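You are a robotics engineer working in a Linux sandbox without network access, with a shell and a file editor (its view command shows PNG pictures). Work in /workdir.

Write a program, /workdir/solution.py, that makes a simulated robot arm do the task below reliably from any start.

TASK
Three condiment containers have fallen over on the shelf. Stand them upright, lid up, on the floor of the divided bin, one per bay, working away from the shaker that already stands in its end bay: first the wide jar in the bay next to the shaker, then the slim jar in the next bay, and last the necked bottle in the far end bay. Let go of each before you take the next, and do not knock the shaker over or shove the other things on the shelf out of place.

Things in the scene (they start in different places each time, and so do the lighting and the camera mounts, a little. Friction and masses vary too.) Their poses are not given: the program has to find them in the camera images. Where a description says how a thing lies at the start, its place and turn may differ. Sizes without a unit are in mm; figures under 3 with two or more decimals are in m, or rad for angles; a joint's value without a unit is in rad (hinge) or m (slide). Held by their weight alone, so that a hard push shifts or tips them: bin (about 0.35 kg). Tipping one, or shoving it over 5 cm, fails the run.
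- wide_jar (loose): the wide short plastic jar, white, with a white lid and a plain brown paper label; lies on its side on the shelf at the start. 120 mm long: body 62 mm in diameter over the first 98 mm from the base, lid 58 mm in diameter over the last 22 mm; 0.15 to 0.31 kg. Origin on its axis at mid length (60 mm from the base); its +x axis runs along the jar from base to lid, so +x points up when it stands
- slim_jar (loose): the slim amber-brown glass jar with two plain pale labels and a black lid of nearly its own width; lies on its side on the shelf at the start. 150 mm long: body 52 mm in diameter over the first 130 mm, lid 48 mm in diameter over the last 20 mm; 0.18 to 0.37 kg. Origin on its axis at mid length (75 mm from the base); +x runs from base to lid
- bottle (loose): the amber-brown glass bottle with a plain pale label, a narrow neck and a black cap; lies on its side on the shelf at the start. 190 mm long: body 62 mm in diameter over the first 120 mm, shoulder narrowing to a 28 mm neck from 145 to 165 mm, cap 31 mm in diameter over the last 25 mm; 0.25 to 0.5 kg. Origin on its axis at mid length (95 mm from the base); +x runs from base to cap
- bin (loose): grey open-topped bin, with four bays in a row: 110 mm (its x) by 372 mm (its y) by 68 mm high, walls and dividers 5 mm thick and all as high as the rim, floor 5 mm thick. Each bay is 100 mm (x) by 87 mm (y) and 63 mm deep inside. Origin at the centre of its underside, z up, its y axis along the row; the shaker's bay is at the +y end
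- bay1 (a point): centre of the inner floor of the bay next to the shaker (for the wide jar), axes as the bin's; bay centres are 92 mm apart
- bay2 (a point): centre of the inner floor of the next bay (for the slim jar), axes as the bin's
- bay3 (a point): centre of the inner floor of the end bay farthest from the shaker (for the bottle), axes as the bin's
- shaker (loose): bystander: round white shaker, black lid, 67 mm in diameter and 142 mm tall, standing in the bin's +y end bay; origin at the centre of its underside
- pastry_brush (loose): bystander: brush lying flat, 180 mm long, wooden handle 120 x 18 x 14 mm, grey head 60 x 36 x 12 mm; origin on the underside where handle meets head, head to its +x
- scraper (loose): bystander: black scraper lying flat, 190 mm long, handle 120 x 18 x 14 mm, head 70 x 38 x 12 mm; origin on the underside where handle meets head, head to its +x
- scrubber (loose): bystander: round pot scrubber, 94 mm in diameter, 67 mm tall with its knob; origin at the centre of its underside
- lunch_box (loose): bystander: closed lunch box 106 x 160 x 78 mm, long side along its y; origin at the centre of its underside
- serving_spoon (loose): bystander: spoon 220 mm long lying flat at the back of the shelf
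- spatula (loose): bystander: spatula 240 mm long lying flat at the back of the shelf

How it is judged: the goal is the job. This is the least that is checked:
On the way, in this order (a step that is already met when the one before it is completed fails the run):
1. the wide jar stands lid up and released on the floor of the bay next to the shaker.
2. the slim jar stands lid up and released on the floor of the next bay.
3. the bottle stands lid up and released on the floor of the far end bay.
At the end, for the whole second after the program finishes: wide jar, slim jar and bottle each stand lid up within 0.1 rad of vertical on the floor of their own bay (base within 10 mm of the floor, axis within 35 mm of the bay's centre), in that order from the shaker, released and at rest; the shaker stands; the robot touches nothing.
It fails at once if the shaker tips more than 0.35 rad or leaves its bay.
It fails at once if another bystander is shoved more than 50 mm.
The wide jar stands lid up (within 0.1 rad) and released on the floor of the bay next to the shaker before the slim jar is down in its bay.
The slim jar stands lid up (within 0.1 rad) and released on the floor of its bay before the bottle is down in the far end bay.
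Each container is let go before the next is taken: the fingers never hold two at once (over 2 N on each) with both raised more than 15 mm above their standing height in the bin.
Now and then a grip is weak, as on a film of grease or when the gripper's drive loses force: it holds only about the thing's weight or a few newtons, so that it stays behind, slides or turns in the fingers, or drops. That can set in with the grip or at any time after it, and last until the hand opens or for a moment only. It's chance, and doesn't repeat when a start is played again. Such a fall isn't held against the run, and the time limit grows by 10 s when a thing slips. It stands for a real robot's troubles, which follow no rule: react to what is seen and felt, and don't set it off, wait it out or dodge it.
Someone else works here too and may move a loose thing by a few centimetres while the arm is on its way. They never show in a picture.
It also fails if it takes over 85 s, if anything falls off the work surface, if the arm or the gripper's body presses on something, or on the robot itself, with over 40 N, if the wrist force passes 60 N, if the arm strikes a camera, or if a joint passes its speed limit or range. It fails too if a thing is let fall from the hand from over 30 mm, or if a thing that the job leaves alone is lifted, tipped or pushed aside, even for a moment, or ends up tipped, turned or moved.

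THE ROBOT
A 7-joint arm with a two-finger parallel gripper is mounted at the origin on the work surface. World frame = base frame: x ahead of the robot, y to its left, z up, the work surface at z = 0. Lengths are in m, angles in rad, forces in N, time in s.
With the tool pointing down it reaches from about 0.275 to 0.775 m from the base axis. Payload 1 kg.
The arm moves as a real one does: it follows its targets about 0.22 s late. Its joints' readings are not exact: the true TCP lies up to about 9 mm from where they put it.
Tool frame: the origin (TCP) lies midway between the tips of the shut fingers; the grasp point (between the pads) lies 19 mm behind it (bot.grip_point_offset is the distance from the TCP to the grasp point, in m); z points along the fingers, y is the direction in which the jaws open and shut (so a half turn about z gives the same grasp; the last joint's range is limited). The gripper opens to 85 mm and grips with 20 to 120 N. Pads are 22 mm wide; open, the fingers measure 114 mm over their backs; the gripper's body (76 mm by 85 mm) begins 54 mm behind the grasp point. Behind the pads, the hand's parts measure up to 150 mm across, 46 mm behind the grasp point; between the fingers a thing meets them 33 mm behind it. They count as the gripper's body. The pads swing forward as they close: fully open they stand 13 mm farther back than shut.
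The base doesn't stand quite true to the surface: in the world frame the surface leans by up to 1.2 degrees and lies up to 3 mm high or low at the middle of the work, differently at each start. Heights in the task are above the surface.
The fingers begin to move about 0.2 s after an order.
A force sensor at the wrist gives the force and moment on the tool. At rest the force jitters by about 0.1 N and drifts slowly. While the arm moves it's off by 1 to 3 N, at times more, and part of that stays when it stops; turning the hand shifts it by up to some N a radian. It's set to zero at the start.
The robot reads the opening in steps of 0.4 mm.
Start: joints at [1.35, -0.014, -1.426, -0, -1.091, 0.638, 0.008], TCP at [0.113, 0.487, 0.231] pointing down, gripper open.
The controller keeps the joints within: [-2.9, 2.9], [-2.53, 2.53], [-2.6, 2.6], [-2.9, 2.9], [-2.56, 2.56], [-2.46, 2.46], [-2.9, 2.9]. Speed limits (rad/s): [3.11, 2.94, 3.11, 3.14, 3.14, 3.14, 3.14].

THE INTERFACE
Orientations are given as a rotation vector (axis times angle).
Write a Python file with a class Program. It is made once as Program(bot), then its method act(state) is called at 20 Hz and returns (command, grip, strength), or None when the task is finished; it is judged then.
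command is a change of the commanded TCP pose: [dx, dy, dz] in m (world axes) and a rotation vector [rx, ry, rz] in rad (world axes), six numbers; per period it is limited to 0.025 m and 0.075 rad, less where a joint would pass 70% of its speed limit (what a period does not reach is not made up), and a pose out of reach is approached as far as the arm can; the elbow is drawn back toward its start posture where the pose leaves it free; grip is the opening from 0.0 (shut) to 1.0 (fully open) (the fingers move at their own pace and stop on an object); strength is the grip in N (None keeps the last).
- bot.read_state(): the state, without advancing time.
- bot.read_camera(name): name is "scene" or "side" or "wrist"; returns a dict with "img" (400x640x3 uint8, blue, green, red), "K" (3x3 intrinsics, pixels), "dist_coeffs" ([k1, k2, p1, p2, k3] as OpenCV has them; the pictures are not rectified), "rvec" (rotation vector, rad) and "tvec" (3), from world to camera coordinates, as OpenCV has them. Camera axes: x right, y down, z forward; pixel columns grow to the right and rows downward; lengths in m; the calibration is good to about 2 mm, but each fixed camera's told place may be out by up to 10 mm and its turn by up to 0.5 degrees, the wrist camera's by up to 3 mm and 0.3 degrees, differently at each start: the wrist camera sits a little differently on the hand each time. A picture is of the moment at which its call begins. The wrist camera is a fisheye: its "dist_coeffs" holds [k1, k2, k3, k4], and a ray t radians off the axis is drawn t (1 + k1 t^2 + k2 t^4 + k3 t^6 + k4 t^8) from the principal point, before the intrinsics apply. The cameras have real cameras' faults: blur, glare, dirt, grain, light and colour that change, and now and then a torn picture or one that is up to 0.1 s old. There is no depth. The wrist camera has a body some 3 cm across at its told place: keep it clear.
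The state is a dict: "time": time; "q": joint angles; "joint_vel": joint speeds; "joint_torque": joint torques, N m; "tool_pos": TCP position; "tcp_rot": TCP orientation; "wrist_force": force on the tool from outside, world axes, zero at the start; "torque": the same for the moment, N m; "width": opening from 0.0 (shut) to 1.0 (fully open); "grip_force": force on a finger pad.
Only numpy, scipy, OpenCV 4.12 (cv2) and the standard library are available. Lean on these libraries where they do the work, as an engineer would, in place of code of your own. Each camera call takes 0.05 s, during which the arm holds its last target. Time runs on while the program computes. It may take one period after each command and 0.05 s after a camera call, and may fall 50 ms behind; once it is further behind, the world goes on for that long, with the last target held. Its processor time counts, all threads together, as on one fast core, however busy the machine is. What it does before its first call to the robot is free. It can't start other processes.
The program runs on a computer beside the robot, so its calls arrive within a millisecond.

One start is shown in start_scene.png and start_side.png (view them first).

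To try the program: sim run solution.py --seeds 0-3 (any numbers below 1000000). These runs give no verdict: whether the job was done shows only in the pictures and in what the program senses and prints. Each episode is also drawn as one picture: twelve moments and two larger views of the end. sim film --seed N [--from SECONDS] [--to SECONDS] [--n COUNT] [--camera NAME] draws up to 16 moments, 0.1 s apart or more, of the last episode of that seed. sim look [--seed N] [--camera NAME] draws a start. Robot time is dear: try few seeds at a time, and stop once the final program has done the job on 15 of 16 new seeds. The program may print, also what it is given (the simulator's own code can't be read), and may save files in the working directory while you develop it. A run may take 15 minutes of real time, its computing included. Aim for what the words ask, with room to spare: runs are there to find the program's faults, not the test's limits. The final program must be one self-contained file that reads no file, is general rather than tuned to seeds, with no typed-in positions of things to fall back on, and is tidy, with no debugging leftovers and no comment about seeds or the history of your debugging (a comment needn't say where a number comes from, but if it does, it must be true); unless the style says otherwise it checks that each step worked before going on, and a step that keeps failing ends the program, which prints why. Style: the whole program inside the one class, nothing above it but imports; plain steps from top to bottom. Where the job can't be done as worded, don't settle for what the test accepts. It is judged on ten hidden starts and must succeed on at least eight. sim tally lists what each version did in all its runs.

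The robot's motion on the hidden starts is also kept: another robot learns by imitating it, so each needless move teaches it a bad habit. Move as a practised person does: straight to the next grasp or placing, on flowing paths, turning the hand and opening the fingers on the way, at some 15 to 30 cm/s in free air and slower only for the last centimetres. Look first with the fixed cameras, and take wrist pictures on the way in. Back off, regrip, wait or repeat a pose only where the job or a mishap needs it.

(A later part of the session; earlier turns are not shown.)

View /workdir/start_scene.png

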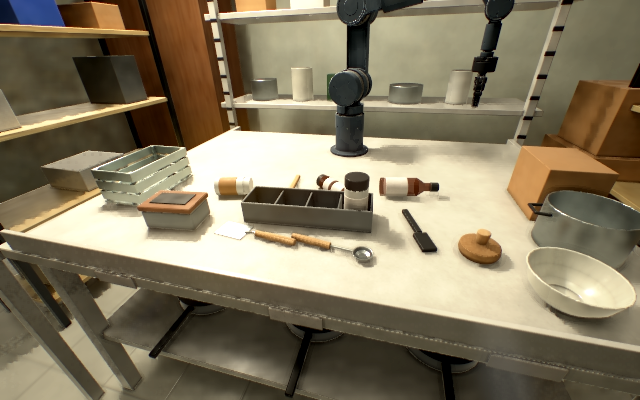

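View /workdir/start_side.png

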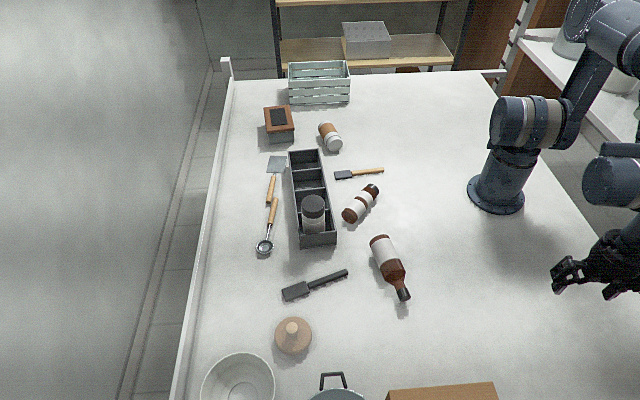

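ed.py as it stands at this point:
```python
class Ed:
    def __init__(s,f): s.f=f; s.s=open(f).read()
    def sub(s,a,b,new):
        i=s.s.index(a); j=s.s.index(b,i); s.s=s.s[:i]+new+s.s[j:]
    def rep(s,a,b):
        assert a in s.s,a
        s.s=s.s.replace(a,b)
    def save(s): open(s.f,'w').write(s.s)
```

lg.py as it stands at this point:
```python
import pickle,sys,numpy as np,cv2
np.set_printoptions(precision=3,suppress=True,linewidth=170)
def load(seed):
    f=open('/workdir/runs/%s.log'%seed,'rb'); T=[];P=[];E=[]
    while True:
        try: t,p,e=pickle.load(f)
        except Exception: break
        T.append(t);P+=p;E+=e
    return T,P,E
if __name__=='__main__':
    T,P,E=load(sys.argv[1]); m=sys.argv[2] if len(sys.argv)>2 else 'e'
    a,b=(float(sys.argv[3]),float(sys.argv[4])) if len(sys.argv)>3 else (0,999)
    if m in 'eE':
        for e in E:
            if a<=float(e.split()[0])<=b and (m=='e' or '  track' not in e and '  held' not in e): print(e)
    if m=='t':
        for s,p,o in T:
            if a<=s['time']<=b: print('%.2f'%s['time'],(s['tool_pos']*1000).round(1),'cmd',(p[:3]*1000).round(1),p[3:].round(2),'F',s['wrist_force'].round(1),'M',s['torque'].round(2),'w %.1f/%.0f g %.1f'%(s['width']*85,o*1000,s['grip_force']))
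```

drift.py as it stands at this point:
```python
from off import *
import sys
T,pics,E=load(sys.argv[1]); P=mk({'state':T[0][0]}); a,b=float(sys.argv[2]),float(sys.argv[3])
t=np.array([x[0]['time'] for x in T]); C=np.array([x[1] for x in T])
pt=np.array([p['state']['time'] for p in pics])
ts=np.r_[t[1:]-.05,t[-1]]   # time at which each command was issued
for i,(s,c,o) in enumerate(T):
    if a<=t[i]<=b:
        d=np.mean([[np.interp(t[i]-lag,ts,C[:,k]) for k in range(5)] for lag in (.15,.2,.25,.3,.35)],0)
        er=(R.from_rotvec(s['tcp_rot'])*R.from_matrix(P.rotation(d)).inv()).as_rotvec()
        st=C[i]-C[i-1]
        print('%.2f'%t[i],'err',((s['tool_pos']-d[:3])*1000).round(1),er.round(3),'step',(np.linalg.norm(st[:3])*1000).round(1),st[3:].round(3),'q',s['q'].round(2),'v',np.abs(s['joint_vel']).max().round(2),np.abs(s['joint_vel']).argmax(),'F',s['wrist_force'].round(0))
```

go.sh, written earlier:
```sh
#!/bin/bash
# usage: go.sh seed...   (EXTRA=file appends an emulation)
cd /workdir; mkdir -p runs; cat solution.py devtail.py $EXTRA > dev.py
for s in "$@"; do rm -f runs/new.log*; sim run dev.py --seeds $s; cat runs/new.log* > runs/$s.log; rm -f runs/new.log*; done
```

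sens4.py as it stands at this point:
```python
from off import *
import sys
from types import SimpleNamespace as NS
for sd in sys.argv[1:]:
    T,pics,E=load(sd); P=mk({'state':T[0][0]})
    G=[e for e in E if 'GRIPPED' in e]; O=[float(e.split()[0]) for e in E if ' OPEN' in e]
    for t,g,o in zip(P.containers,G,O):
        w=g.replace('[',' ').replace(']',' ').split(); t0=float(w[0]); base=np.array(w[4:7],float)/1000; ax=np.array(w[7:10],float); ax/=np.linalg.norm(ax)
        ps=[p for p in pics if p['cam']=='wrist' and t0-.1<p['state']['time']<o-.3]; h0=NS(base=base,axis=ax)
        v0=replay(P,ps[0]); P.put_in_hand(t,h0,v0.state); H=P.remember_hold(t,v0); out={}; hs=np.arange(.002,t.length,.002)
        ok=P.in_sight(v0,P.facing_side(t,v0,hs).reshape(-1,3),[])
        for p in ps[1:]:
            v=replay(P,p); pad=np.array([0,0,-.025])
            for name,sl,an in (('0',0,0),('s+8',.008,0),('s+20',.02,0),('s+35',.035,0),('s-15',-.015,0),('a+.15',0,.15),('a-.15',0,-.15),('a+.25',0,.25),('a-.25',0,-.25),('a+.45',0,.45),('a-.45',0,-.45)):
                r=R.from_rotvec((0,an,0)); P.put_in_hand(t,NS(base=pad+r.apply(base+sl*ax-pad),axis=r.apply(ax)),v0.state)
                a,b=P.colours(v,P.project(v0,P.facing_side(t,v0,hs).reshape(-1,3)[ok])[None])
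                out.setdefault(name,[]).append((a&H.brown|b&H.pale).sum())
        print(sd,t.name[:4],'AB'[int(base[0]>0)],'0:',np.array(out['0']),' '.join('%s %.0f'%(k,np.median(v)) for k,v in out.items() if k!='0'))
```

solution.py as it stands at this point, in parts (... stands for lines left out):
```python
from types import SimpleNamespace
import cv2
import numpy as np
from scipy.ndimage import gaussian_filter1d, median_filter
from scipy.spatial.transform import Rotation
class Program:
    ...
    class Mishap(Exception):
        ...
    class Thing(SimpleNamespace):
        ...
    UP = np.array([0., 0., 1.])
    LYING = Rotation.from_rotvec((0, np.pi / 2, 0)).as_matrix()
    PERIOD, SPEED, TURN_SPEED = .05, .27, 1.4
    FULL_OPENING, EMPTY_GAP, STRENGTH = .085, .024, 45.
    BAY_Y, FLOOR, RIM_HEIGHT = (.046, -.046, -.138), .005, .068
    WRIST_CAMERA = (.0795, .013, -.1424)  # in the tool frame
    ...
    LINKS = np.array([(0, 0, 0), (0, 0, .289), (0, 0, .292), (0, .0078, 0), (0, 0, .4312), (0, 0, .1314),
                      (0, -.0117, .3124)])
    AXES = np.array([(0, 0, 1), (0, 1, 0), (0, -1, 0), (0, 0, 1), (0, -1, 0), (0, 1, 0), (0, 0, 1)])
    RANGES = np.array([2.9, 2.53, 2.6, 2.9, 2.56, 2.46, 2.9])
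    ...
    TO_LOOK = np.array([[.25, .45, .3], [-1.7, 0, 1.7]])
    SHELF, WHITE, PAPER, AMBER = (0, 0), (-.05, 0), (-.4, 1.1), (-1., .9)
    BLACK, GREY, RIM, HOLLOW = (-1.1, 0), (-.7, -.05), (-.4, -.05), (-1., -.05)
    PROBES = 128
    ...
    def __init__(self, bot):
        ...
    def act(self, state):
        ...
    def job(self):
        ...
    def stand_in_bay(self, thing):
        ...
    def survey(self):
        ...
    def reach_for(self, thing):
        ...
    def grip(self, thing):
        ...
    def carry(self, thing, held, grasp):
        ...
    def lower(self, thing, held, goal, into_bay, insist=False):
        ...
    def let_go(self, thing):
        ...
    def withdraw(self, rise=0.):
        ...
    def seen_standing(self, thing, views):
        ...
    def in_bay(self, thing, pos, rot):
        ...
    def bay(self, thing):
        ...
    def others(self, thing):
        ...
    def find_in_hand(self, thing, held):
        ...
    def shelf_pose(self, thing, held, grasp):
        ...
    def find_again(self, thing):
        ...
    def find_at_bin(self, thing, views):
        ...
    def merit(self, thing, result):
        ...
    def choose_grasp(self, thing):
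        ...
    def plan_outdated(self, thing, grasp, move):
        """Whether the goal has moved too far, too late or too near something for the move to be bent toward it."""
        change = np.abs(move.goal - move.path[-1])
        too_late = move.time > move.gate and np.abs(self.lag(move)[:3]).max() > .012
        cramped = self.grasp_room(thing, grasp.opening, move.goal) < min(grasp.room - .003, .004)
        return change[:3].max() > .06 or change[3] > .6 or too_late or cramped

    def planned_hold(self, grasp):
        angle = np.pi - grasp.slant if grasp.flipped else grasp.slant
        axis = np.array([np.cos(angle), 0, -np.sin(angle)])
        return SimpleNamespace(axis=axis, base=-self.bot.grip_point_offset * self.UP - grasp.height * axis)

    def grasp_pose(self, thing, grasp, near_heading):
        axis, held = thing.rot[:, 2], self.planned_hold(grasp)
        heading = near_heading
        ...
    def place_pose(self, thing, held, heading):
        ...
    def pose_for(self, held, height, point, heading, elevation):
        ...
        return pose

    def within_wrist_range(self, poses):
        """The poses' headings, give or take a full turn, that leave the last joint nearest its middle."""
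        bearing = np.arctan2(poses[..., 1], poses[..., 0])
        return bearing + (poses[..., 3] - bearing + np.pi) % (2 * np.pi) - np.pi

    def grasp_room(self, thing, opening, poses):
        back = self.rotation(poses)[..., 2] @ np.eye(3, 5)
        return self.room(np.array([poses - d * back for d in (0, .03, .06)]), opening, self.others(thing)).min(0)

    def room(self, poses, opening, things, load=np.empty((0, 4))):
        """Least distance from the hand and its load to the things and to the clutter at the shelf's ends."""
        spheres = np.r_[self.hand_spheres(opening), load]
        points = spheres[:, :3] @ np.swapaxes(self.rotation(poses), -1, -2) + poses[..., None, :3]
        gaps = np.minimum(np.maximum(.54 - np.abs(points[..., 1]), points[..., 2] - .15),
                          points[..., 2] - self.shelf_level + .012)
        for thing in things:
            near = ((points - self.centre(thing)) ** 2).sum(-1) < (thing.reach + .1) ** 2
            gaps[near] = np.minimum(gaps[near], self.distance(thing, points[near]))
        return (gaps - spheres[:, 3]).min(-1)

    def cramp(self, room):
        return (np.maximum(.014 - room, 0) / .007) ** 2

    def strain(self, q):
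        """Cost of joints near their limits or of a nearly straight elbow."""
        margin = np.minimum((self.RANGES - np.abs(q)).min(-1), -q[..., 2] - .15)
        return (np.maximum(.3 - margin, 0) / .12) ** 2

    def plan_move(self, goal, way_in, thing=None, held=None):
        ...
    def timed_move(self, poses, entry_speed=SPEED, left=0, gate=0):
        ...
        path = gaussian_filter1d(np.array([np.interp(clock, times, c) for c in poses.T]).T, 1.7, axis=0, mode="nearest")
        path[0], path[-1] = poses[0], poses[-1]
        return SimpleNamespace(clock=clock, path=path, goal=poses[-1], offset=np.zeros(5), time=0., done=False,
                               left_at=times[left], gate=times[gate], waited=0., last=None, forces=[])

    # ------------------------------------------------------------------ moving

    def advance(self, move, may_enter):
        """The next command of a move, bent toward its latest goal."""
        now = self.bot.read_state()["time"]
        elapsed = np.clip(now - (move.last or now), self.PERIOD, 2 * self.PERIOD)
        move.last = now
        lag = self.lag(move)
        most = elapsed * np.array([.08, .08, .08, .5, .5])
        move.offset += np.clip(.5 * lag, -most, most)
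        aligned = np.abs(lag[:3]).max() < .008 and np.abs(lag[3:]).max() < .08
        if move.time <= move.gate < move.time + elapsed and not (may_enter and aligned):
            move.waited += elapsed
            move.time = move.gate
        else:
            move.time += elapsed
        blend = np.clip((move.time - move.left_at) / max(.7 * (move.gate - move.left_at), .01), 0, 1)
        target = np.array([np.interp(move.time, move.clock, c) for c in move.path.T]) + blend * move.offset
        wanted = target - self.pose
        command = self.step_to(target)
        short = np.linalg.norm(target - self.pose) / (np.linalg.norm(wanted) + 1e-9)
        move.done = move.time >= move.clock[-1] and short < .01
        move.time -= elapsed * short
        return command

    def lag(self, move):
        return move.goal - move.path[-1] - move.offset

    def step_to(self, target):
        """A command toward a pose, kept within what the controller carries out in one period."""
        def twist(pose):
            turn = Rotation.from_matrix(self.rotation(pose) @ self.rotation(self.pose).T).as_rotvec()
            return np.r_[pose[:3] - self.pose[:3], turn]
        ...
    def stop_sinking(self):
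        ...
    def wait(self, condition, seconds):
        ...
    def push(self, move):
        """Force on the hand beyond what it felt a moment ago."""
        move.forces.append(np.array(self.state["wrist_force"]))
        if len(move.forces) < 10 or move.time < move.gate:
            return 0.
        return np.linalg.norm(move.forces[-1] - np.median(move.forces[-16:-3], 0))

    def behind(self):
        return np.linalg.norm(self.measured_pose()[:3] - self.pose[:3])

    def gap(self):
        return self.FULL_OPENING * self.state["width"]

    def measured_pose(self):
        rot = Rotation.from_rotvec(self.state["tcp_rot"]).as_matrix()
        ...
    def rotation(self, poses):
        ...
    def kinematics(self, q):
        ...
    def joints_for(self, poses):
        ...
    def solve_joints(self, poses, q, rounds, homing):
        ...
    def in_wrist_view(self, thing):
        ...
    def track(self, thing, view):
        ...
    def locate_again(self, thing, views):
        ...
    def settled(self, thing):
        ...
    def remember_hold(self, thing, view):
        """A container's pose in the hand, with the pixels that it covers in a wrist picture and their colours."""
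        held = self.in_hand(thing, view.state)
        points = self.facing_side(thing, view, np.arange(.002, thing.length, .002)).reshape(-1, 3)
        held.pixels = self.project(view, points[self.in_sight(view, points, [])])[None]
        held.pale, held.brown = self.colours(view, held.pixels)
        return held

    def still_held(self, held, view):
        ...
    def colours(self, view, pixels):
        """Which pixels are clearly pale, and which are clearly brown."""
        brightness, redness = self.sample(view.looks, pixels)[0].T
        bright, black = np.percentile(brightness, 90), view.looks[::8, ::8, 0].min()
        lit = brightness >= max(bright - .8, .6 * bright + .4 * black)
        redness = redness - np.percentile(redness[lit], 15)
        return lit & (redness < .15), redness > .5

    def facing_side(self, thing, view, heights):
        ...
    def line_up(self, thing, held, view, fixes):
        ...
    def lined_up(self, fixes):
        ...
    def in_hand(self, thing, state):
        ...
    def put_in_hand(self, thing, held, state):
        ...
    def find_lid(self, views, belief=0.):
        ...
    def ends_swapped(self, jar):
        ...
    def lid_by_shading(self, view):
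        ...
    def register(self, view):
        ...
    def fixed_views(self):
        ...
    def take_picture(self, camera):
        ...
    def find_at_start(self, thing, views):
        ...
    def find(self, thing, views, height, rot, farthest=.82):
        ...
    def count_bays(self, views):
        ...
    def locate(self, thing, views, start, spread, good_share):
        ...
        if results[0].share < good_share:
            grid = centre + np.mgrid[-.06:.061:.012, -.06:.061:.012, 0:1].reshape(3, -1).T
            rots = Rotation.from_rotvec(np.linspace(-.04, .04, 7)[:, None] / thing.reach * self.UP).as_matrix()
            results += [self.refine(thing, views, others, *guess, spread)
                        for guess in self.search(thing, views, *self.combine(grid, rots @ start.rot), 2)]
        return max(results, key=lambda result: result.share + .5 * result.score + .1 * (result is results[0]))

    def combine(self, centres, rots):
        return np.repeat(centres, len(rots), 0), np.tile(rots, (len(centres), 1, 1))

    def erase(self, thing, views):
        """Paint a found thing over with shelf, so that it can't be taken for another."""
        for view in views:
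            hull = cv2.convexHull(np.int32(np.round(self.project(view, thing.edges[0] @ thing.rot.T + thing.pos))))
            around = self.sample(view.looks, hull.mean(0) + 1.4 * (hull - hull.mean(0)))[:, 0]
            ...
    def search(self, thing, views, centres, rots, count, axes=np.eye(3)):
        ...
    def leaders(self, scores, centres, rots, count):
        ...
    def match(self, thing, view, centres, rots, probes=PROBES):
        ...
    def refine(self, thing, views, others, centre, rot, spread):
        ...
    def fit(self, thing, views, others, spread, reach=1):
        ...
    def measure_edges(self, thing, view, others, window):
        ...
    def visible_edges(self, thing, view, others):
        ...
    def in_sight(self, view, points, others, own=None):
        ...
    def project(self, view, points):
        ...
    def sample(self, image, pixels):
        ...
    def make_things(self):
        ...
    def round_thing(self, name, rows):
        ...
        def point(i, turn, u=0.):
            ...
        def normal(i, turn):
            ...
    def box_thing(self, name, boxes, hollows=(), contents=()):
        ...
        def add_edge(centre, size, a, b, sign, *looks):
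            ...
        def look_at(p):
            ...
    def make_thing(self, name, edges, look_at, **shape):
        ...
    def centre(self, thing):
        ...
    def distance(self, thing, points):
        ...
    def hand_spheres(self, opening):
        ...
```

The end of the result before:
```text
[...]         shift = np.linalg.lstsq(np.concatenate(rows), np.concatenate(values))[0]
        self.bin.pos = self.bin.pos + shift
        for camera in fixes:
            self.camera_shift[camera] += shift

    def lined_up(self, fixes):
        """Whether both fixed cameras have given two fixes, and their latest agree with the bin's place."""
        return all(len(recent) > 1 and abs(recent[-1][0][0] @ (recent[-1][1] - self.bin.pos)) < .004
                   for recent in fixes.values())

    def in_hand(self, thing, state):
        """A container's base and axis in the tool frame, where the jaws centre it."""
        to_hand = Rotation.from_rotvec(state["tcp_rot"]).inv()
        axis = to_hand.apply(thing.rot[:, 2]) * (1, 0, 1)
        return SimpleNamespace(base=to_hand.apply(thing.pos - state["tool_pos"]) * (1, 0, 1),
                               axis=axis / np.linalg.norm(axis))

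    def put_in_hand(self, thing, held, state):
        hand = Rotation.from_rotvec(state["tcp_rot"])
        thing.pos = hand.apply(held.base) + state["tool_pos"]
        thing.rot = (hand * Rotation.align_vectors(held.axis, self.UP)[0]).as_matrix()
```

```bash
cd /workdir && export OMP_NUM_THREADS=1 OPENBLAS_NUM_THREADS=1 && cat > e11.py <<'E'
from ed import Ed
e=Ed('solution.py')
e.rep('''        points = self.facing_side(thing, view, np.arange(.002, thing.length, .002)).reshape(-1, 3)
        held.pixels = self.project(view, points[self.in_sight(view, points, [])])[None]
''','''        held.pixels = self.project(view, self.facing_side(thing, view, np.arange(.002, thing.length, .002)))
''')
e.rep('brightness, redness = self.sample(view.looks, pixels)[0].T','brightness, redness = self.sample(view.looks, pixels).T')
e.rep('''    def advance(self, move, may_enter):
        """The next command of a move, bent toward its latest goal."""''','''    def advance(self, move, may_enter):
        """The next command of a move, bent toward its latest goal. It passes the gate only if it may enter."""''')
e.rep('''    def lag(self, move):
''','''    def lag(self, move):
        """How far a move has yet to be bent to end at its latest goal."""
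''')
e.rep('''    def behind(self):
''','''    def behind(self):
        """Distance from the hand to where it was told to be."""
''')
e.rep('''    def planned_hold(self, grasp):
''','''    def planned_hold(self, grasp):
        """The container's base and axis in the tool frame if a grasp goes as planned."""
''')
e.rep('''    def grasp_room(self, thing, opening, poses):
''','''    def grasp_room(self, thing, opening, poses):
        """The open hand's room at grasp poses and on the way in to them."""
''')
e.rep('''    def cramp(self, room):
''','''    def cramp(self, room):
        """Cost of having little room."""
''')
e.rep('''    def combine(self, centres, rots):
''','''    def combine(self, centres, rots):
        """Every centre with every rotation."""
''')
e.save()
E
python e11.py; sed -i -e 's/ok=P.in_sight.*/ok=None/' -e 's/P.project(v0,P.facing_side(t,v0,hs).reshape(-1,3)\[ok\])\[None\]/P.project(v0,P.facing_side(t,v0,hs))/' sens4.py; python sens4.py 2 4 5 9 11 12 15 17 19 | cut -c1-170
cat > emu3.py <<'E'

Base2 = Program
class Program(Base2):
    done=set()
    def carry(s,t,held,grasp):
        if t.name=='wide jar' and t.name not in s.done:
            s.done.add(t.name); s.cramp=lambda r:np.array([9,0]); p=s.shelf_pose(t,held,grasp); del s.cramp
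            yield from s.lower(t,held,p,False); s.put_in_hand(t,held,s.state); raise s.Mishap('TEST standing')
        return (yield from Base2.carry(s,t,held,grasp))
    def lower(s,t,held,goal,*a):
        if t.name=='slim jar' and t.name not in s.done:
            s.done.add(t.name); o=s.place_pose; s.place_pose=lambda *x:o(*x)+(.034,0,0,0,0)
            r=yield from Base2.lower(s,t,held,goal+(.034,0,0,0,0),*a); del s.place_pose; return r
        return (yield from Base2.lower(s,t,held,goal,*a))
E
EXTRA=emu3.py ./go.sh 23; python lg.py 23 E | cut -c1-170
```

```text
2 wide A 0: [0 0 0] s+8 0 s+20 6 s+35 31 s-15 3 a+.15 41 a-.15 38 a+.25 56 a-.25 30 a+.45 82 a-.45 26
2 slim B 0: [1 0 0 0 2 5] s+8 96 s+20 207 s+35 190 s-15 234 a+.15 47 a-.15 42 a+.25 81 a-.25 64 a+.45 125 a-.45 91
2 bott A 0: [ 3 11 28 37  0] s+8 10 s+20 15 s+35 37 s-15 76 a+.15 67 a-.15 34 a+.25 29 a-.25 24 a+.45 216 a-.45 32
4 wide A 0: [0 0 0 0 0 0 5] s+8 14 s+20 53 s+35 49 s-15 33 a+.15 109 a-.15 11 a+.25 60 a-.25 13 a+.45 143 a-.45 17
4 slim B 0: [0 1 1 1 1 1 0] s+8 106 s+20 232 s+35 206 s-15 261 a+.15 36 a-.15 41 a+.25 65 a-.25 62 a+.45 104 a-.45 94
4 bott B 0: [0 7 0 0] s+8 53 s+20 125 s+35 191 s-15 148 a+.15 54 a-.15 44 a+.25 68 a-.25 50 a+.45 83 a-.45 52
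5 wide B 0: [0 0 6 3 0] s+8 57 s+20 114 s+35 124 s-15 115 a+.15 30 a-.15 33 a+.25 53 a-.25 54 a+.45 81 a-.45 70
5 slim A 0: [0 0 0] s+8 4 s+20 47 s+35 50 s-15 40 a+.15 50 a-.15 1 a+.25 35 a-.25 2 a+.45 188 a-.45 6
5 bott A 0: [0 0 1 1 0 1 4] s+8 6 s+20 36 s+35 33 s-15 26 a+.15 37 a-.15 11 a+.25 26 a-.25 18 a+.45 23 a-.45 23
9 wide B 0: [0 0 0 0 6] s+8 59 s+20 126 s+35 171 s-15 116 a+.15 20 a-.15 35 a+.25 50 a-.25 65 a+.45 90 a-.45 82
9 slim B 0: [ 0  0  0  0  1  0 34 14] s+8 104 s+20 237 s+35 210 s-15 236 a+.15 42 a-.15 42 a+.25 69 a-.25 70 a+.45 110 a-.45 98
9 bott B 0: [14  6  8 13 19 16  6] s+8 40 s+20 140 s+35 206 s-15 161 a+.15 65 a-.15 22 a+.25 72 a-.25 64 a+.45 80 a-.45 78
11 wide B 0: [0 0 2 0 1 0 0 0 1 0] s+8 56 s+20 128 s+35 168 s-15 127 a+.15 20 a-.15 24 a+.25 50 a-.25 55 a+.45 94 a-.45 82
11 slim B 0: [0 0 0 1 0] s+8 99 s+20 229 s+35 216 s-15 237 a+.15 37 a-.15 34 a+.25 62 a-.25 61 a+.45 99 a-.45 89
11 bott A 0: [ 0 11 19 26 27 26 21] s+8 27 s+20 45 s+35 46 s-15 60 a+.15 53 a-.15 31 a+.25 224 a-.25 35 a+.45 261 a-.45 38
12 wide B 0: [0 0 0 1 2 2 0] s+8 64 s+20 117 s+35 137 s-15 104 a+.15 32 a-.15 39 a+.25 55 a-.25 61 a+.45 94 a-.45 72
12 slim B 0: [0 0 0 0 0 0] s+8 88 s+20 193 s+35 176 s-15 182 a+.15 19 a-.15 30 a+.25 37 a-.25 52 a+.45 70 a-.45 82
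12 bott B 0: [0 0 0 0 0 0 1] s+8 34 s+20 95 s+35 117 s-15 73 a+.15 25 a-.15 18 a+.25 37 a-.25 33 a+.45 47 a-.45 45
15 wide B 0: [0 0 0 0 0 0 0 0 0 0] s+8 57 s+20 122 s+35 155 s-15 111 a+.15 20 a-.15 34 a+.25 44 a-.25 67 a+.45 76 a-.45 88
15 slim A 0: [0 0 0 4 6 6 5] s+8 26 s+20 95 s+35 115 s-15 27 a+.15 103 a-.15 13 a+.25 221 a-.25 23 a+.45 327 a-.45 41
15 bott B 0: [0 0 0 0 6 7 7 7 7 7] s+8 25 s+20 75 s+35 130 s-15 115 a+.15 27 a-.15 24 a+.25 32 a-.25 29 a+.45 36 a-.45 33
17 wide B 0: [ 0  0  0  2 17  2  2  9] s+8 39 s+20 83 s+35 82 s-15 66 a+.15 28 a-.15 16 a+.25 43 a-.25 38 a+.45 74 a-.45 61
17 slim B 0: [ 0  0  6 12  8 13 10 10 17] s+8 36 s+20 137 s+35 141 s-15 120 a+.15 53 a-.15 32 a+.25 75 a-.25 56 a+.45 108 a-.45 69
17 bott B 0: [ 0  0  5 11 12  0  0] s+8 40 s+20 93 s+35 127 s-15 130 a+.15 66 a-.15 35 a+.25 88 a-.25 68 a+.45 109 a-.45 79
19 wide B 0: [0 0 0 2 5 2 0] s+8 63 s+20 128 s+35 161 s-15 124 a+.15 29 a-.15 38 a+.25 50 a-.25 66 a+.45 91 a-.45 78
19 slim B 0: [0 0 0 0 0 0 0 0] s+8 66 s+20 164 s+35 143 s-15 168 a+.15 30 a-.15 26 a+.25 49 a-.25 48 a+.45 87 a-.45 70
19 bott B 0: [0 0 0 0 0] s+8 52 s+20 126 s+35 158 s-15 123 a+.15 53 a-.15 43 a+.25 75 a-.25 64 a+.45 98 a-.45 72
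seed 23: ran (47.47 s, 2.37 s of it while the program computed)
  peaks (forces smoothed over 0.04 s; joint_speed as a share of its limit): {'wrist_N': 28.85, 'joint_speed': 0.58}; upsets: ['wide_jar was moved 27 mm at 4.0 s']
  printed:
    At 8.5 s: TEST standing.
    At 13.0 s: the hand met something on its way to the wide jar.
    At 18.9 s: the hand did not get to the wide jar.
    At 33.6 s: the slim jar met the rim.
    All three stand in their bays.
seed 23 drawn, picture: /workdir/pics/film_59_23.png
1 run
0.00 GRASP wide jar B 0.65 0.086 open 0.085 room 0.035 [ 0.5   -0.34   0.017 -0.654 -0.65 ] place -1.642 cpu 0.016
0.00 MOVE [ 0.5   -0.34   0.017 -0.654 -0.65 ] T 4.6 gate 3.628 top 0.231 cpu 0.012
5.75 CLOSE
6.15 GRIPPED 0.06 49.76 [68.2 -0.  31.3] [-0.793  0.    -0.609]
6.15 MOVE [ 0.516 -0.322  0.08  -0.654  0.917] T 2.0 gate 1.491 top 0.098 cpu 0.032
8.50 OPEN [ 0.516 -0.323  0.085 -0.656  0.911] [ 0.516 -0.322  0.085 -0.654  0.917]
8.80 NOTUP wide jar off [-155.3 -421.9    4.5] [-0.004  0.004  1.   ] shift [-0.  2.  2.  4. -6.  0.]
8.80 NOTUP wide jar off [-155.3 -421.9    4.5] [-0.004  0.004  1.   ] shift [-0.  2.  2.  4. -6.  0.]
10.55 FOUND wide jar [ 0.534 -0.33   0.008] [0.001 0.004 1.   ] [(1.52, 0.78), (1.26, 0.78), (1.06, 0.55), (0.96, 0.28), (0.92, 0.3), (0.86, 0.28)]
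10.55 GRASP wide jar B 0.6 0.091 open 0.085 room 0.014 [ 0.527 -0.316  0.088 -1.047  0.968] place -1.347 cpu 0.072
10.55 MOVE [ 0.527 -0.316  0.088 -1.047  0.968] T 2.25 gate 1.248 top 0.236 cpu 0.016
12.97 OPEN [ 0.452 -0.284  0.103 -1.048  0.92 ] [ 0.452 -0.284  0.103 -1.048  0.92 ]
13.03 NOTUP wide jar off [-154.8 -420.1    0.8] [0.    0.013 1.   ] shift [-1.  4.  3.  5. -6.  1.]
13.03 NOTUP wide jar off [-154.8 -420.1    0.8] [0.    0.013 1.   ] shift [-1.  4.  3.  5. -6.  1.]
15.03 FOUND wide jar [ 0.535 -0.332  0.008] [0.001 0.003 1.   ] [(1.51, 0.7), (1.28, 0.79), (1.06, 0.55), (0.98, 0.25), (0.93, 0.24), (0.92, 0.23)]
15.03 GRASP wide jar B 0.6 0.091 open 0.085 room 0.019 [ 0.543 -0.319  0.088 -2.094  0.968] place -1.947 cpu 0.068
15.03 MOVE [ 0.543 -0.319  0.088 -2.094  0.968] T 2.35 gate 1.366 top 0.226 cpu 0.016
18.88 OPEN [ 0.537 -0.31   0.077 -2.091  0.953] [ 0.537 -0.31   0.077 -2.091  0.953]
18.93 NOTUP wide jar off [-1.531e+02 -4.211e+02 -2.000e-01] [0.009 0.008 1.   ] shift [-1.  5.  5.  5. -6.  1.]
18.93 NOTUP wide jar off [-1.531e+02 -4.211e+02 -2.000e-01] [0.009 0.008 1.   ] shift [-1.  5.  5.  5. -6.  1.]
20.43 FOUND wide jar [ 0.535 -0.333  0.007] [-0.  0.  1.] [(1.53, 0.72), (1.53, 0.71), (1.27, 0.79), (1.08, 0.56), (0.99, 0.32), (0.97, 0.37)]
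20.43 GRASP wide jar B 0.6 0.091 open 0.085 room 0.018 [ 0.542 -0.32   0.087 -2.094  0.971] place -1.947 cpu 0.076
20.43 MOVE [ 0.542 -0.32   0.087 -2.094  0.971] T 1.8 gate 0.808 top 0.188 cpu 0.016
22.97 CLOSE
23.37 GRIPPED 0.059 51.486 [74.5 -0.  35.4] [-0.825  0.    -0.564]
23.37 MOVE [ 0.72   0.087  0.088 -1.947  0.971] T 3.5 gate 2.175 top 0.203 cpu 0.02
27.12 OPEN [ 0.719  0.084  0.093 -1.95   0.973] [ 0.719  0.084  0.094 -1.947  0.971]
27.47 STAND wide jar off [0.  1.1 1.7] [-0.001  0.004  1.   ] shift [ 0.  4. 10.  3. -9.  2.]
27.47 GRASP slim jar B 0.55 0.1 open 0.08 room 0.021 [ 0.476 -0.     0.011 -0.639 -0.551] place -1.652 cpu 0.056
27.47 MOVE [ 0.476 -0.     0.011 -0.639 -0.551] T 3.0 gate 2.041 top 0.129 cpu 0.032
30.77 CLOSE
31.22 GRIPPED 0.05 46.641 [85.8 -0.  32.8] [-0.853  0.    -0.522]
31.22 MOVE [ 0.743 -0.002  0.1   -1.652  1.022] T 3.25 gate 1.919 top 0.212 cpu 0.028
34.02 INHAND [85.8 -0.  32.8] [-0.853  0.    -0.522] -> [85.2 -0.  33.1] [-0.838  0.    -0.546] [0.81, 0.8, 0.81]
34.02 MOVE [ 7.090e-01 -1.000e-03  9.900e-02 -1.652e+00  9.930e-01] T 1.9 gate 0.584 top 0.214 cpu 0.02
36.52 OPEN [ 0.709 -0.003  0.102 -1.654  0.993] [ 7.090e-01 -1.000e-03  1.030e-01 -1.652e+00  9.930e-01]
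36.82 STAND slim jar off [-1.3 -1.6  2.8] [-0.008  0.004  1.   ] shift [ -0.   3.  12.   2. -11.   2.]
36.82 GRASP bottle B 0.55 0.104 open 0.085 room 0.027 [ 0.463  0.269  0.012 -1.35  -0.55 ] place -1.649 cpu 0.024
36.82 MOVE [ 0.463  0.269  0.012 -1.35  -0.55 ] T 3.35 gate 2.377 top 0.204 cpu 0.016
40.22 CLOSE
40.62 GRIPPED 0.06 47.59 [89.4 -0.  35.1] [-0.853 -0.    -0.521]
40.62 MOVE [ 0.702 -0.095  0.105 -1.649  1.023] T 3.6 gate 2.285 top 0.204 cpu 0.032
44.62 OPEN [ 0.699 -0.096  0.107 -1.65   1.023] [ 0.699 -0.095  0.108 -1.649  1.023]
44.92 STAND bottle off [-0.5  0.6  1.8] [-0.007 -0.013  1.   ] shift [ -3.   4.  11.  -1. -11.  -0.]
46.07 STAND wide jar off [1.7 1.4 0.9] [-0.035 -0.014  0.999] shift [ -3.   4.  11.  -1. -11.  -0.]
46.07 STAND slim jar off [-0.5 -2.4  3.7] [-0.     0.001  1.   ] shift [ -3.   4.  11.  -1. -11.  -0.]
46.07 STAND bottle off [0.  1.3 1.7] [-0.016 -0.012  1.   ] shift [ -3.   4.  11.  -1. -11.  -0.]
```

```bash
cd /workdir && export OMP_NUM_THREADS=1 OPENBLAS_NUM_THREADS=1 && python drift.py 23 10.5 19.2 | awk 'NR%3==0'; python lg.py 23 t 12.6 13.2;  python lg.py 23 t 33.3 34.1
```

```text
11.03 err [-43.9  29.6  -0.8] [-0.016 -0.025 -0.002] step 1.6 [-0.001  0.   ] q [-0.59  1.52  0.    0.09 -0.04  2.46  0.12] v 0.0 4 F [-7. -6. -2.]
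11.18 err [-44.3  29.8  -0.8] [-0.017 -0.023 -0.003] step 8.3 [-0.006  0.   ] q [-0.59  1.52  0.    0.09 -0.05  2.46  0.12] v 0.03 6 F [-7. -6. -2.]
11.38 err [-48.3  32.7  -2.1] [-0.018 -0.023 -0.003] step 24.0 [-0.037  0.004] q [-0.59  1.5   0.    0.11 -0.06  2.46  0.14] v 0.2 6 F [-8. -5. -3.]
11.57 err [-62.1  41.8  -7.8] [-0.019 -0.023 -0.003] step 9.5 [-0.043  0.005] q [-0.59  1.47  0.01  0.17 -0.1   2.46  0.21] v 0.54 6 F [-7. -8. -2.]
11.78 err [-76.6  51.5 -10.2] [-0.034 -0.038  0.003] step 8.6 [-0.036  0.004] q [-0.62  1.41  0.01  0.28 -0.13  2.46  0.36] v 0.8 6 F [-7. -6.  1.]
11.97 err [-81.7  53.5 -10.9] [-0.04  -0.037  0.017] step 13.2 [-0.004  0.002] q [-0.67  1.3  -0.13  0.39 -0.2   2.35  0.49] v 1.15 2 F [-9. -6. -2.]
12.12 err [-79.4  53.5  -3.5] [-0.039 -0.033  0.02 ] step 22.4 [-0.  0.] q [-0.71  1.2  -0.31  0.4  -0.28  2.2   0.51] v 1.18 2 F [-10.  -5.  -2.]
12.32 err [-76.4  54.8   2.8] [-0.035 -0.03   0.006] step 7.9 [0. 0.] q [-0.73  1.1  -0.5   0.37 -0.36  2.04  0.46] v 0.85 2 F [-8. -7. -1.]
12.53 err [-77.   55.4   2.2] [-0.032 -0.026 -0.001] step 5.9 [0. 0.] q [-0.74  1.03 -0.65  0.34 -0.42  1.9   0.42] v 0.6 2 F [-8. -6. -1.]
12.72 err [-78.8  53.9   0.2] [-0.033 -0.027 -0.004] step 2.3 [0. 0.] q [-0.74  0.98 -0.76  0.33 -0.48  1.8   0.4 ] v 0.38 2 F [-9. -5. -2.]
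12.88 err [-79.7  52.9  -0.7] [-0.035 -0.028 -0.005] step 3.3 [ 0.    -0.001] q [-0.74  0.96 -0.79  0.32 -0.51  1.75  0.4 ] v 0.29 5 F [-8. -5. -2.]
13.28 err [-18.8  16.   -0.2] [-0.    -0.014  0.004] step 1.3 [0. 0.] q [-0.74  0.94 -0.82  0.32 -0.56  1.69  0.39] v 0.05 4 F [-9. -3. 26.]
13.43 err [-4.5  8.  -1.3] [ 0.009 -0.007  0.005] step 6.3 [0. 0.] q [-0.74  0.94 -0.82  0.32 -0.57  1.68  0.39] v 0.08 4 F [-9. -3. 22.]
13.57 err [-2.   7.8 -4. ] [-0.002 -0.012  0.002] step 7.2 [0. 0.] q [-0.74  0.95 -0.79  0.32 -0.58  1.68  0.39] v 0.38 2 F [-8. -6. -0.]
13.72 err [-2.5  8.  -6.2] [-0.006 -0.009  0.003] step 5.4 [0. 0.] q [-0.74  1.   -0.71  0.32 -0.58  1.71  0.4 ] v 0.65 2 F [-9. -5. -3.]
13.88 err [-3.9  9.  -6.8] [-0.006 -0.007  0.004] step 3.8 [0. 0.] q [-0.75  1.05 -0.61  0.33 -0.58  1.76  0.42] v 0.65 2 F [-8. -6. -1.]
14.03 err [-3.9  9.1 -7.2] [-0.007 -0.007  0.004] step 2.8 [0. 0.] q [-0.75  1.1  -0.52  0.34 -0.56  1.81  0.43] v 0.54 2 F [-9. -5. -1.]
14.18 err [-3.8  9.  -7.2] [-0.007 -0.007  0.004] step 2.0 [0. 0.] q [-0.76  1.14 -0.45  0.34 -0.55  1.86  0.44] v 0.43 2 F [-9. -4. -1.]
14.32 err [-3.7  8.8 -6.9] [-0.007 -0.007  0.004] step 1.1 [0. 0.] q [-0.76  1.18 -0.39  0.35 -0.53  1.9   0.44] v 0.32 2 F [-9. -5. -3.]
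14.47 err [-3.4  8.4 -7.2] [-0.006 -0.007  0.004] step 0.2 [ 0. -0.] q [-0.76  1.21 -0.35  0.35 -0.51  1.93  0.45] v 0.24 2 F [-8. -4. -2.]
14.62 err [-3.3  7.9 -9.1] [-0.005 -0.007  0.002] step 0.0 [0. 0.] q [-0.76  1.22 -0.33  0.36 -0.5   1.95  0.46] v 0.1 2 F [-9. -5. -2.]
14.78 err [ -3.3   7.6 -10. ] [-0.004 -0.006  0.002] step 0.0 [0. 0.] q [-0.76  1.23 -0.32  0.36 -0.49  1.96  0.46] v 0.03 5 F [-9. -5. -2.]
14.93 err [-3.1  7.2 -9.8] [-0.004 -0.006  0.001] step 0.0 [0. 0.] q [-0.76  1.23 -0.32  0.36 -0.49  1.96  0.46] v 0.01 5 F [-9. -5. -2.]
15.82 err [ -2.6   7.  -10.3] [-0.004 -0.007  0.002] step 4.6 [-0.011  0.001] q [-0.76  1.23 -0.32  0.36 -0.49  1.96  0.46] v 0.0 6 F [-9. -5. -2.]
16.07 err [ -2.3   6.7 -12.3] [-0.003 -0.005  0.001] step 10.9 [-0.045  0.002] q [-0.77  1.23 -0.32  0.37 -0.5   1.95  0.46] v 0.19 2 F [-9. -5. -2.]
16.23 err [ -1.5   7.3 -14.2] [-0.002 -0.002 -0.001] step 9.2 [-0.073  0.003] q [-0.8   1.17 -0.39  0.39 -0.54  1.91  0.5 ] v 0.66 2 F [-8. -4. -3.]
16.43 err [ -0.4   5.8 -14.3] [-0.007 -0.005  0.012] step 4.8 [-0.07   0.003] q [-0.88  1.03 -0.53  0.47 -0.6   1.81  0.61] v 0.69 2 F [-11.  -5.  -2.]
16.62 err [ -1.8   5.6 -13.7] [-0.01  -0.005  0.019] step 2.8 [-0.07   0.002] q [-0.97  0.9  -0.68  0.57 -0.64  1.69  0.74] v 0.72 2 F [-10.  -3.  -2.]
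16.82 err [ -1.8   5.9 -12.9] [-0.013 -0.005  0.019] step 8.5 [-0.06   0.002] q [-1.06  0.78 -0.84  0.66 -0.67  1.55  0.86] v 0.82 2 F [-10.  -2.  -2.]
16.98 err [ -2.2   6.  -11.6] [-0.014 -0.004  0.027] step 24.0 [-0.022  0.002] q [-1.11  0.71 -0.96  0.71 -0.68  1.44  0.93] v 0.79 5 F [-12.  -1.  -1.]
17.18 err [-6.2  7.8 -7.4] [-0.007 -0.001  0.031] step 11.1 [-0.  0.] q [-1.13  0.66 -1.08  0.77 -0.68  1.31  0.99] v 0.54 5 F [-12.   0.  -1.]
17.38 err [-8.4  3.5 -0.6] [-0.012 -0.004  0.012] step 7.6 [0. 0.] q [-1.11  0.68 -1.11  0.79 -0.66  1.23  1.01] v 0.32 5 F [-10.   1.  -1.]
17.57 err [-7.1  2.6 -2.1] [-0.01  -0.002 -0.   ] step 5.0 [0. 0.] q [-1.07  0.71 -1.13  0.8  -0.66  1.17  1.01] v 0.27 5 F [-8. -1. -1.]
17.73 err [-5.   1.8 -5. ] [-0.012 -0.002 -0.003] step 3.6 [0. 0.] q [-1.05  0.72 -1.16  0.81 -0.66  1.13  1.  ] v 0.26 5 F [-9.  0. -2.]
17.88 err [-4.1  4.5 -7.3] [-0.009 -0.001 -0.   ] step 2.6 [0. 0.] q [-1.03  0.72 -1.18  0.81 -0.67  1.09  1.  ] v 0.21 5 F [-10.   1.  -3.]
18.02 err [-3.5  5.3 -8.3] [-0.008 -0.     0.001] step 1.7 [0. 0.] q [-1.02  0.72 -1.19  0.81 -0.68  1.06  0.99] v 0.17 5 F [-9.  1. -2.]
18.18 err [-3.4  5.8 -8.9] [-0.008 -0.     0.001] step 0.5 [0. 0.] q [-1.02  0.72 -1.2   0.82 -0.69  1.04  0.99] v 0.14 5 F [-10.   0.  -2.]
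18.32 err [-3.3  6.1 -9.2] [-0.008 -0.     0.001] step 0.0 [0. 0.] q [-1.01  0.73 -1.2   0.82 -0.71  1.02  0.99] v 0.1 5 F [-11.  -0.  -2.]
18.48 err [ -3.8   7.2 -10.3] [-0.006  0.001  0.001] step 0.0 [0. 0.] q [-1.01  0.73 -1.2   0.82 -0.72  1.01  0.99] v 0.08 4 F [-11.   0.  -2.]
18.62 err [ -4.1   9.1 -11.7] [-0.003  0.002  0.002] step 0.0 [0. 0.] q [-1.01  0.73 -1.2   0.82 -0.73  1.    0.99] v 0.08 4 F [-10.   0.  -2.]
18.77 err [ -3.    8.7 -10.8] [-0.006  0.     0.003] step 0.0 [0. 0.] q [-1.01  0.74 -1.19  0.82 -0.74  0.99  0.99] v 0.07 4 F [-10.  -0.  -2.]
18.93 err [-2.1  8.5 -9.9] [-0.007 -0.001  0.004] step 0.6 [0. 0.] q [-1.01  0.74 -1.18  0.82 -0.75  0.98  0.99] v 0.07 4 F [-10.  -0.  -2.]
12.62 [ 465.2 -300.3  119.9] cmd [ 533.4 -339.5  104.6] [-1.05  0.96] F [-8.9 -6.  -1.8] M [-0.47 -0.19 -0.05] w 84.9/85 g 0.0
12.72 [ 459.  -293.2  111.7] cmd [ 532.5 -337.9  103.3] [-1.05  0.96] F [-8.6 -5.2 -1.9] M [-0.46 -0.2  -0.04] w 84.9/85 g 0.0
12.78 [ 456.8 -290.6  108.9] cmd [ 531.5 -336.3  102. ] [-1.05  0.96] F [-9.9 -5.7 -1.2] M [-0.49 -0.18 -0.05] w 84.9/85 g 0.0
12.82 [ 455.2 -288.6  106.7] cmd [ 530.5 -334.5  100.5] [-1.05  0.96] F [-9.  -4.8 -1.8] M [-0.46 -0.18 -0.05] w 84.9/85 g 0.0
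12.88 [ 454.  -287.3  104.5] cmd [ 529.2 -331.9   98.8] [-1.05  0.96] F [-8.5 -4.9 -1.6] M [-0.45 -0.19 -0.04] w 84.9/85 g 0.0
12.97 [ 451.6 -283.9  102.7] cmd [ 451.6 -283.9  102.7] [-1.05  0.92] F [-8.  -4.9 13.6] M [ 1.36 -0.13 -0.13] w 84.9/85 g 0.0
13.03 [ 451.  -282.4  102.5] cmd [ 451.9 -284.4  103.1] [-1.05  0.92] F [-8.9 -4.1 18.4] M [ 1.84 -0.11 -0.13] w 84.9/85 g 0.0
33.37 [700.5  -2.5 209.8] cmd [738.1  -2.6 193. ] [-1.65  1.02] F [-10.3  -1.6  -2.8] M [-0.76  0.02 -0.19] w 49.8/0 g 47.0
33.42 [707.2  -3.3 208.1] cmd [740.3  -2.6 189.3] [-1.65  1.02] F [-11.   -2.5  -3.3] M [-0.83  0.06 -0.13] w 49.8/0 g 47.0
33.47 [714.3  -3.9 205.7] cmd [742.8  -2.6 180.4] [-1.65  1.02] F [-9.1 -0.9 -2.9] M [-0.84  0.07 -0.17] w 49.8/0 g 47.0
33.57 [726.6  -4.8 198.5] cmd [742.8  -2.6 199. ] [-1.65  1.02] F [-9.8 -0.5 -5.4] M [-0.92  0.07 -0.2 ] w 49.8/0 g 47.0
33.62 [730.8  -5.  194.8] cmd [742.8  -2.6 199. ] [-1.65  1.02] F [-10.6  -0.8  -5.1] M [-0.93  0.11 -0.18] w 49.8/0 g 47.0
33.67 [733.9  -4.8 191.9] cmd [742.8  -2.6 199. ] [-1.65  1.02] F [-10.9  -1.1  -7. ] M [-1.    0.11 -0.19] w 49.8/0 g 47.0
33.72 [736.1  -4.4 191.5] cmd [742.8  -2.6 199. ] [-1.65  1.02] F [-10.1  -1.2  -5.5] M [-1.    0.13 -0.17] w 49.8/0 g 47.0
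33.77 [738.   -4.  193.5] cmd [742.8  -2.6 199. ] [-1.65  1.02] F [-10.5  -2.   -5.2] M [-0.93  0.15 -0.15] w 49.8/0 g 47.0
33.82 [739.6  -3.9 196.1] cmd [742.8  -2.6 199. ] [-1.65  1.02] F [-10.5  -2.4  -4.8] M [-0.88  0.11 -0.17] w 49.8/0 g 47.0
34.02 [742.   -3.8 200.7] cmd [742.8  -2.6 199.5] [-1.65  1.02] F [-10.4  -1.9  -4.2] M [-0.9   0.13 -0.17] w 49.8/0 g 47.0
```

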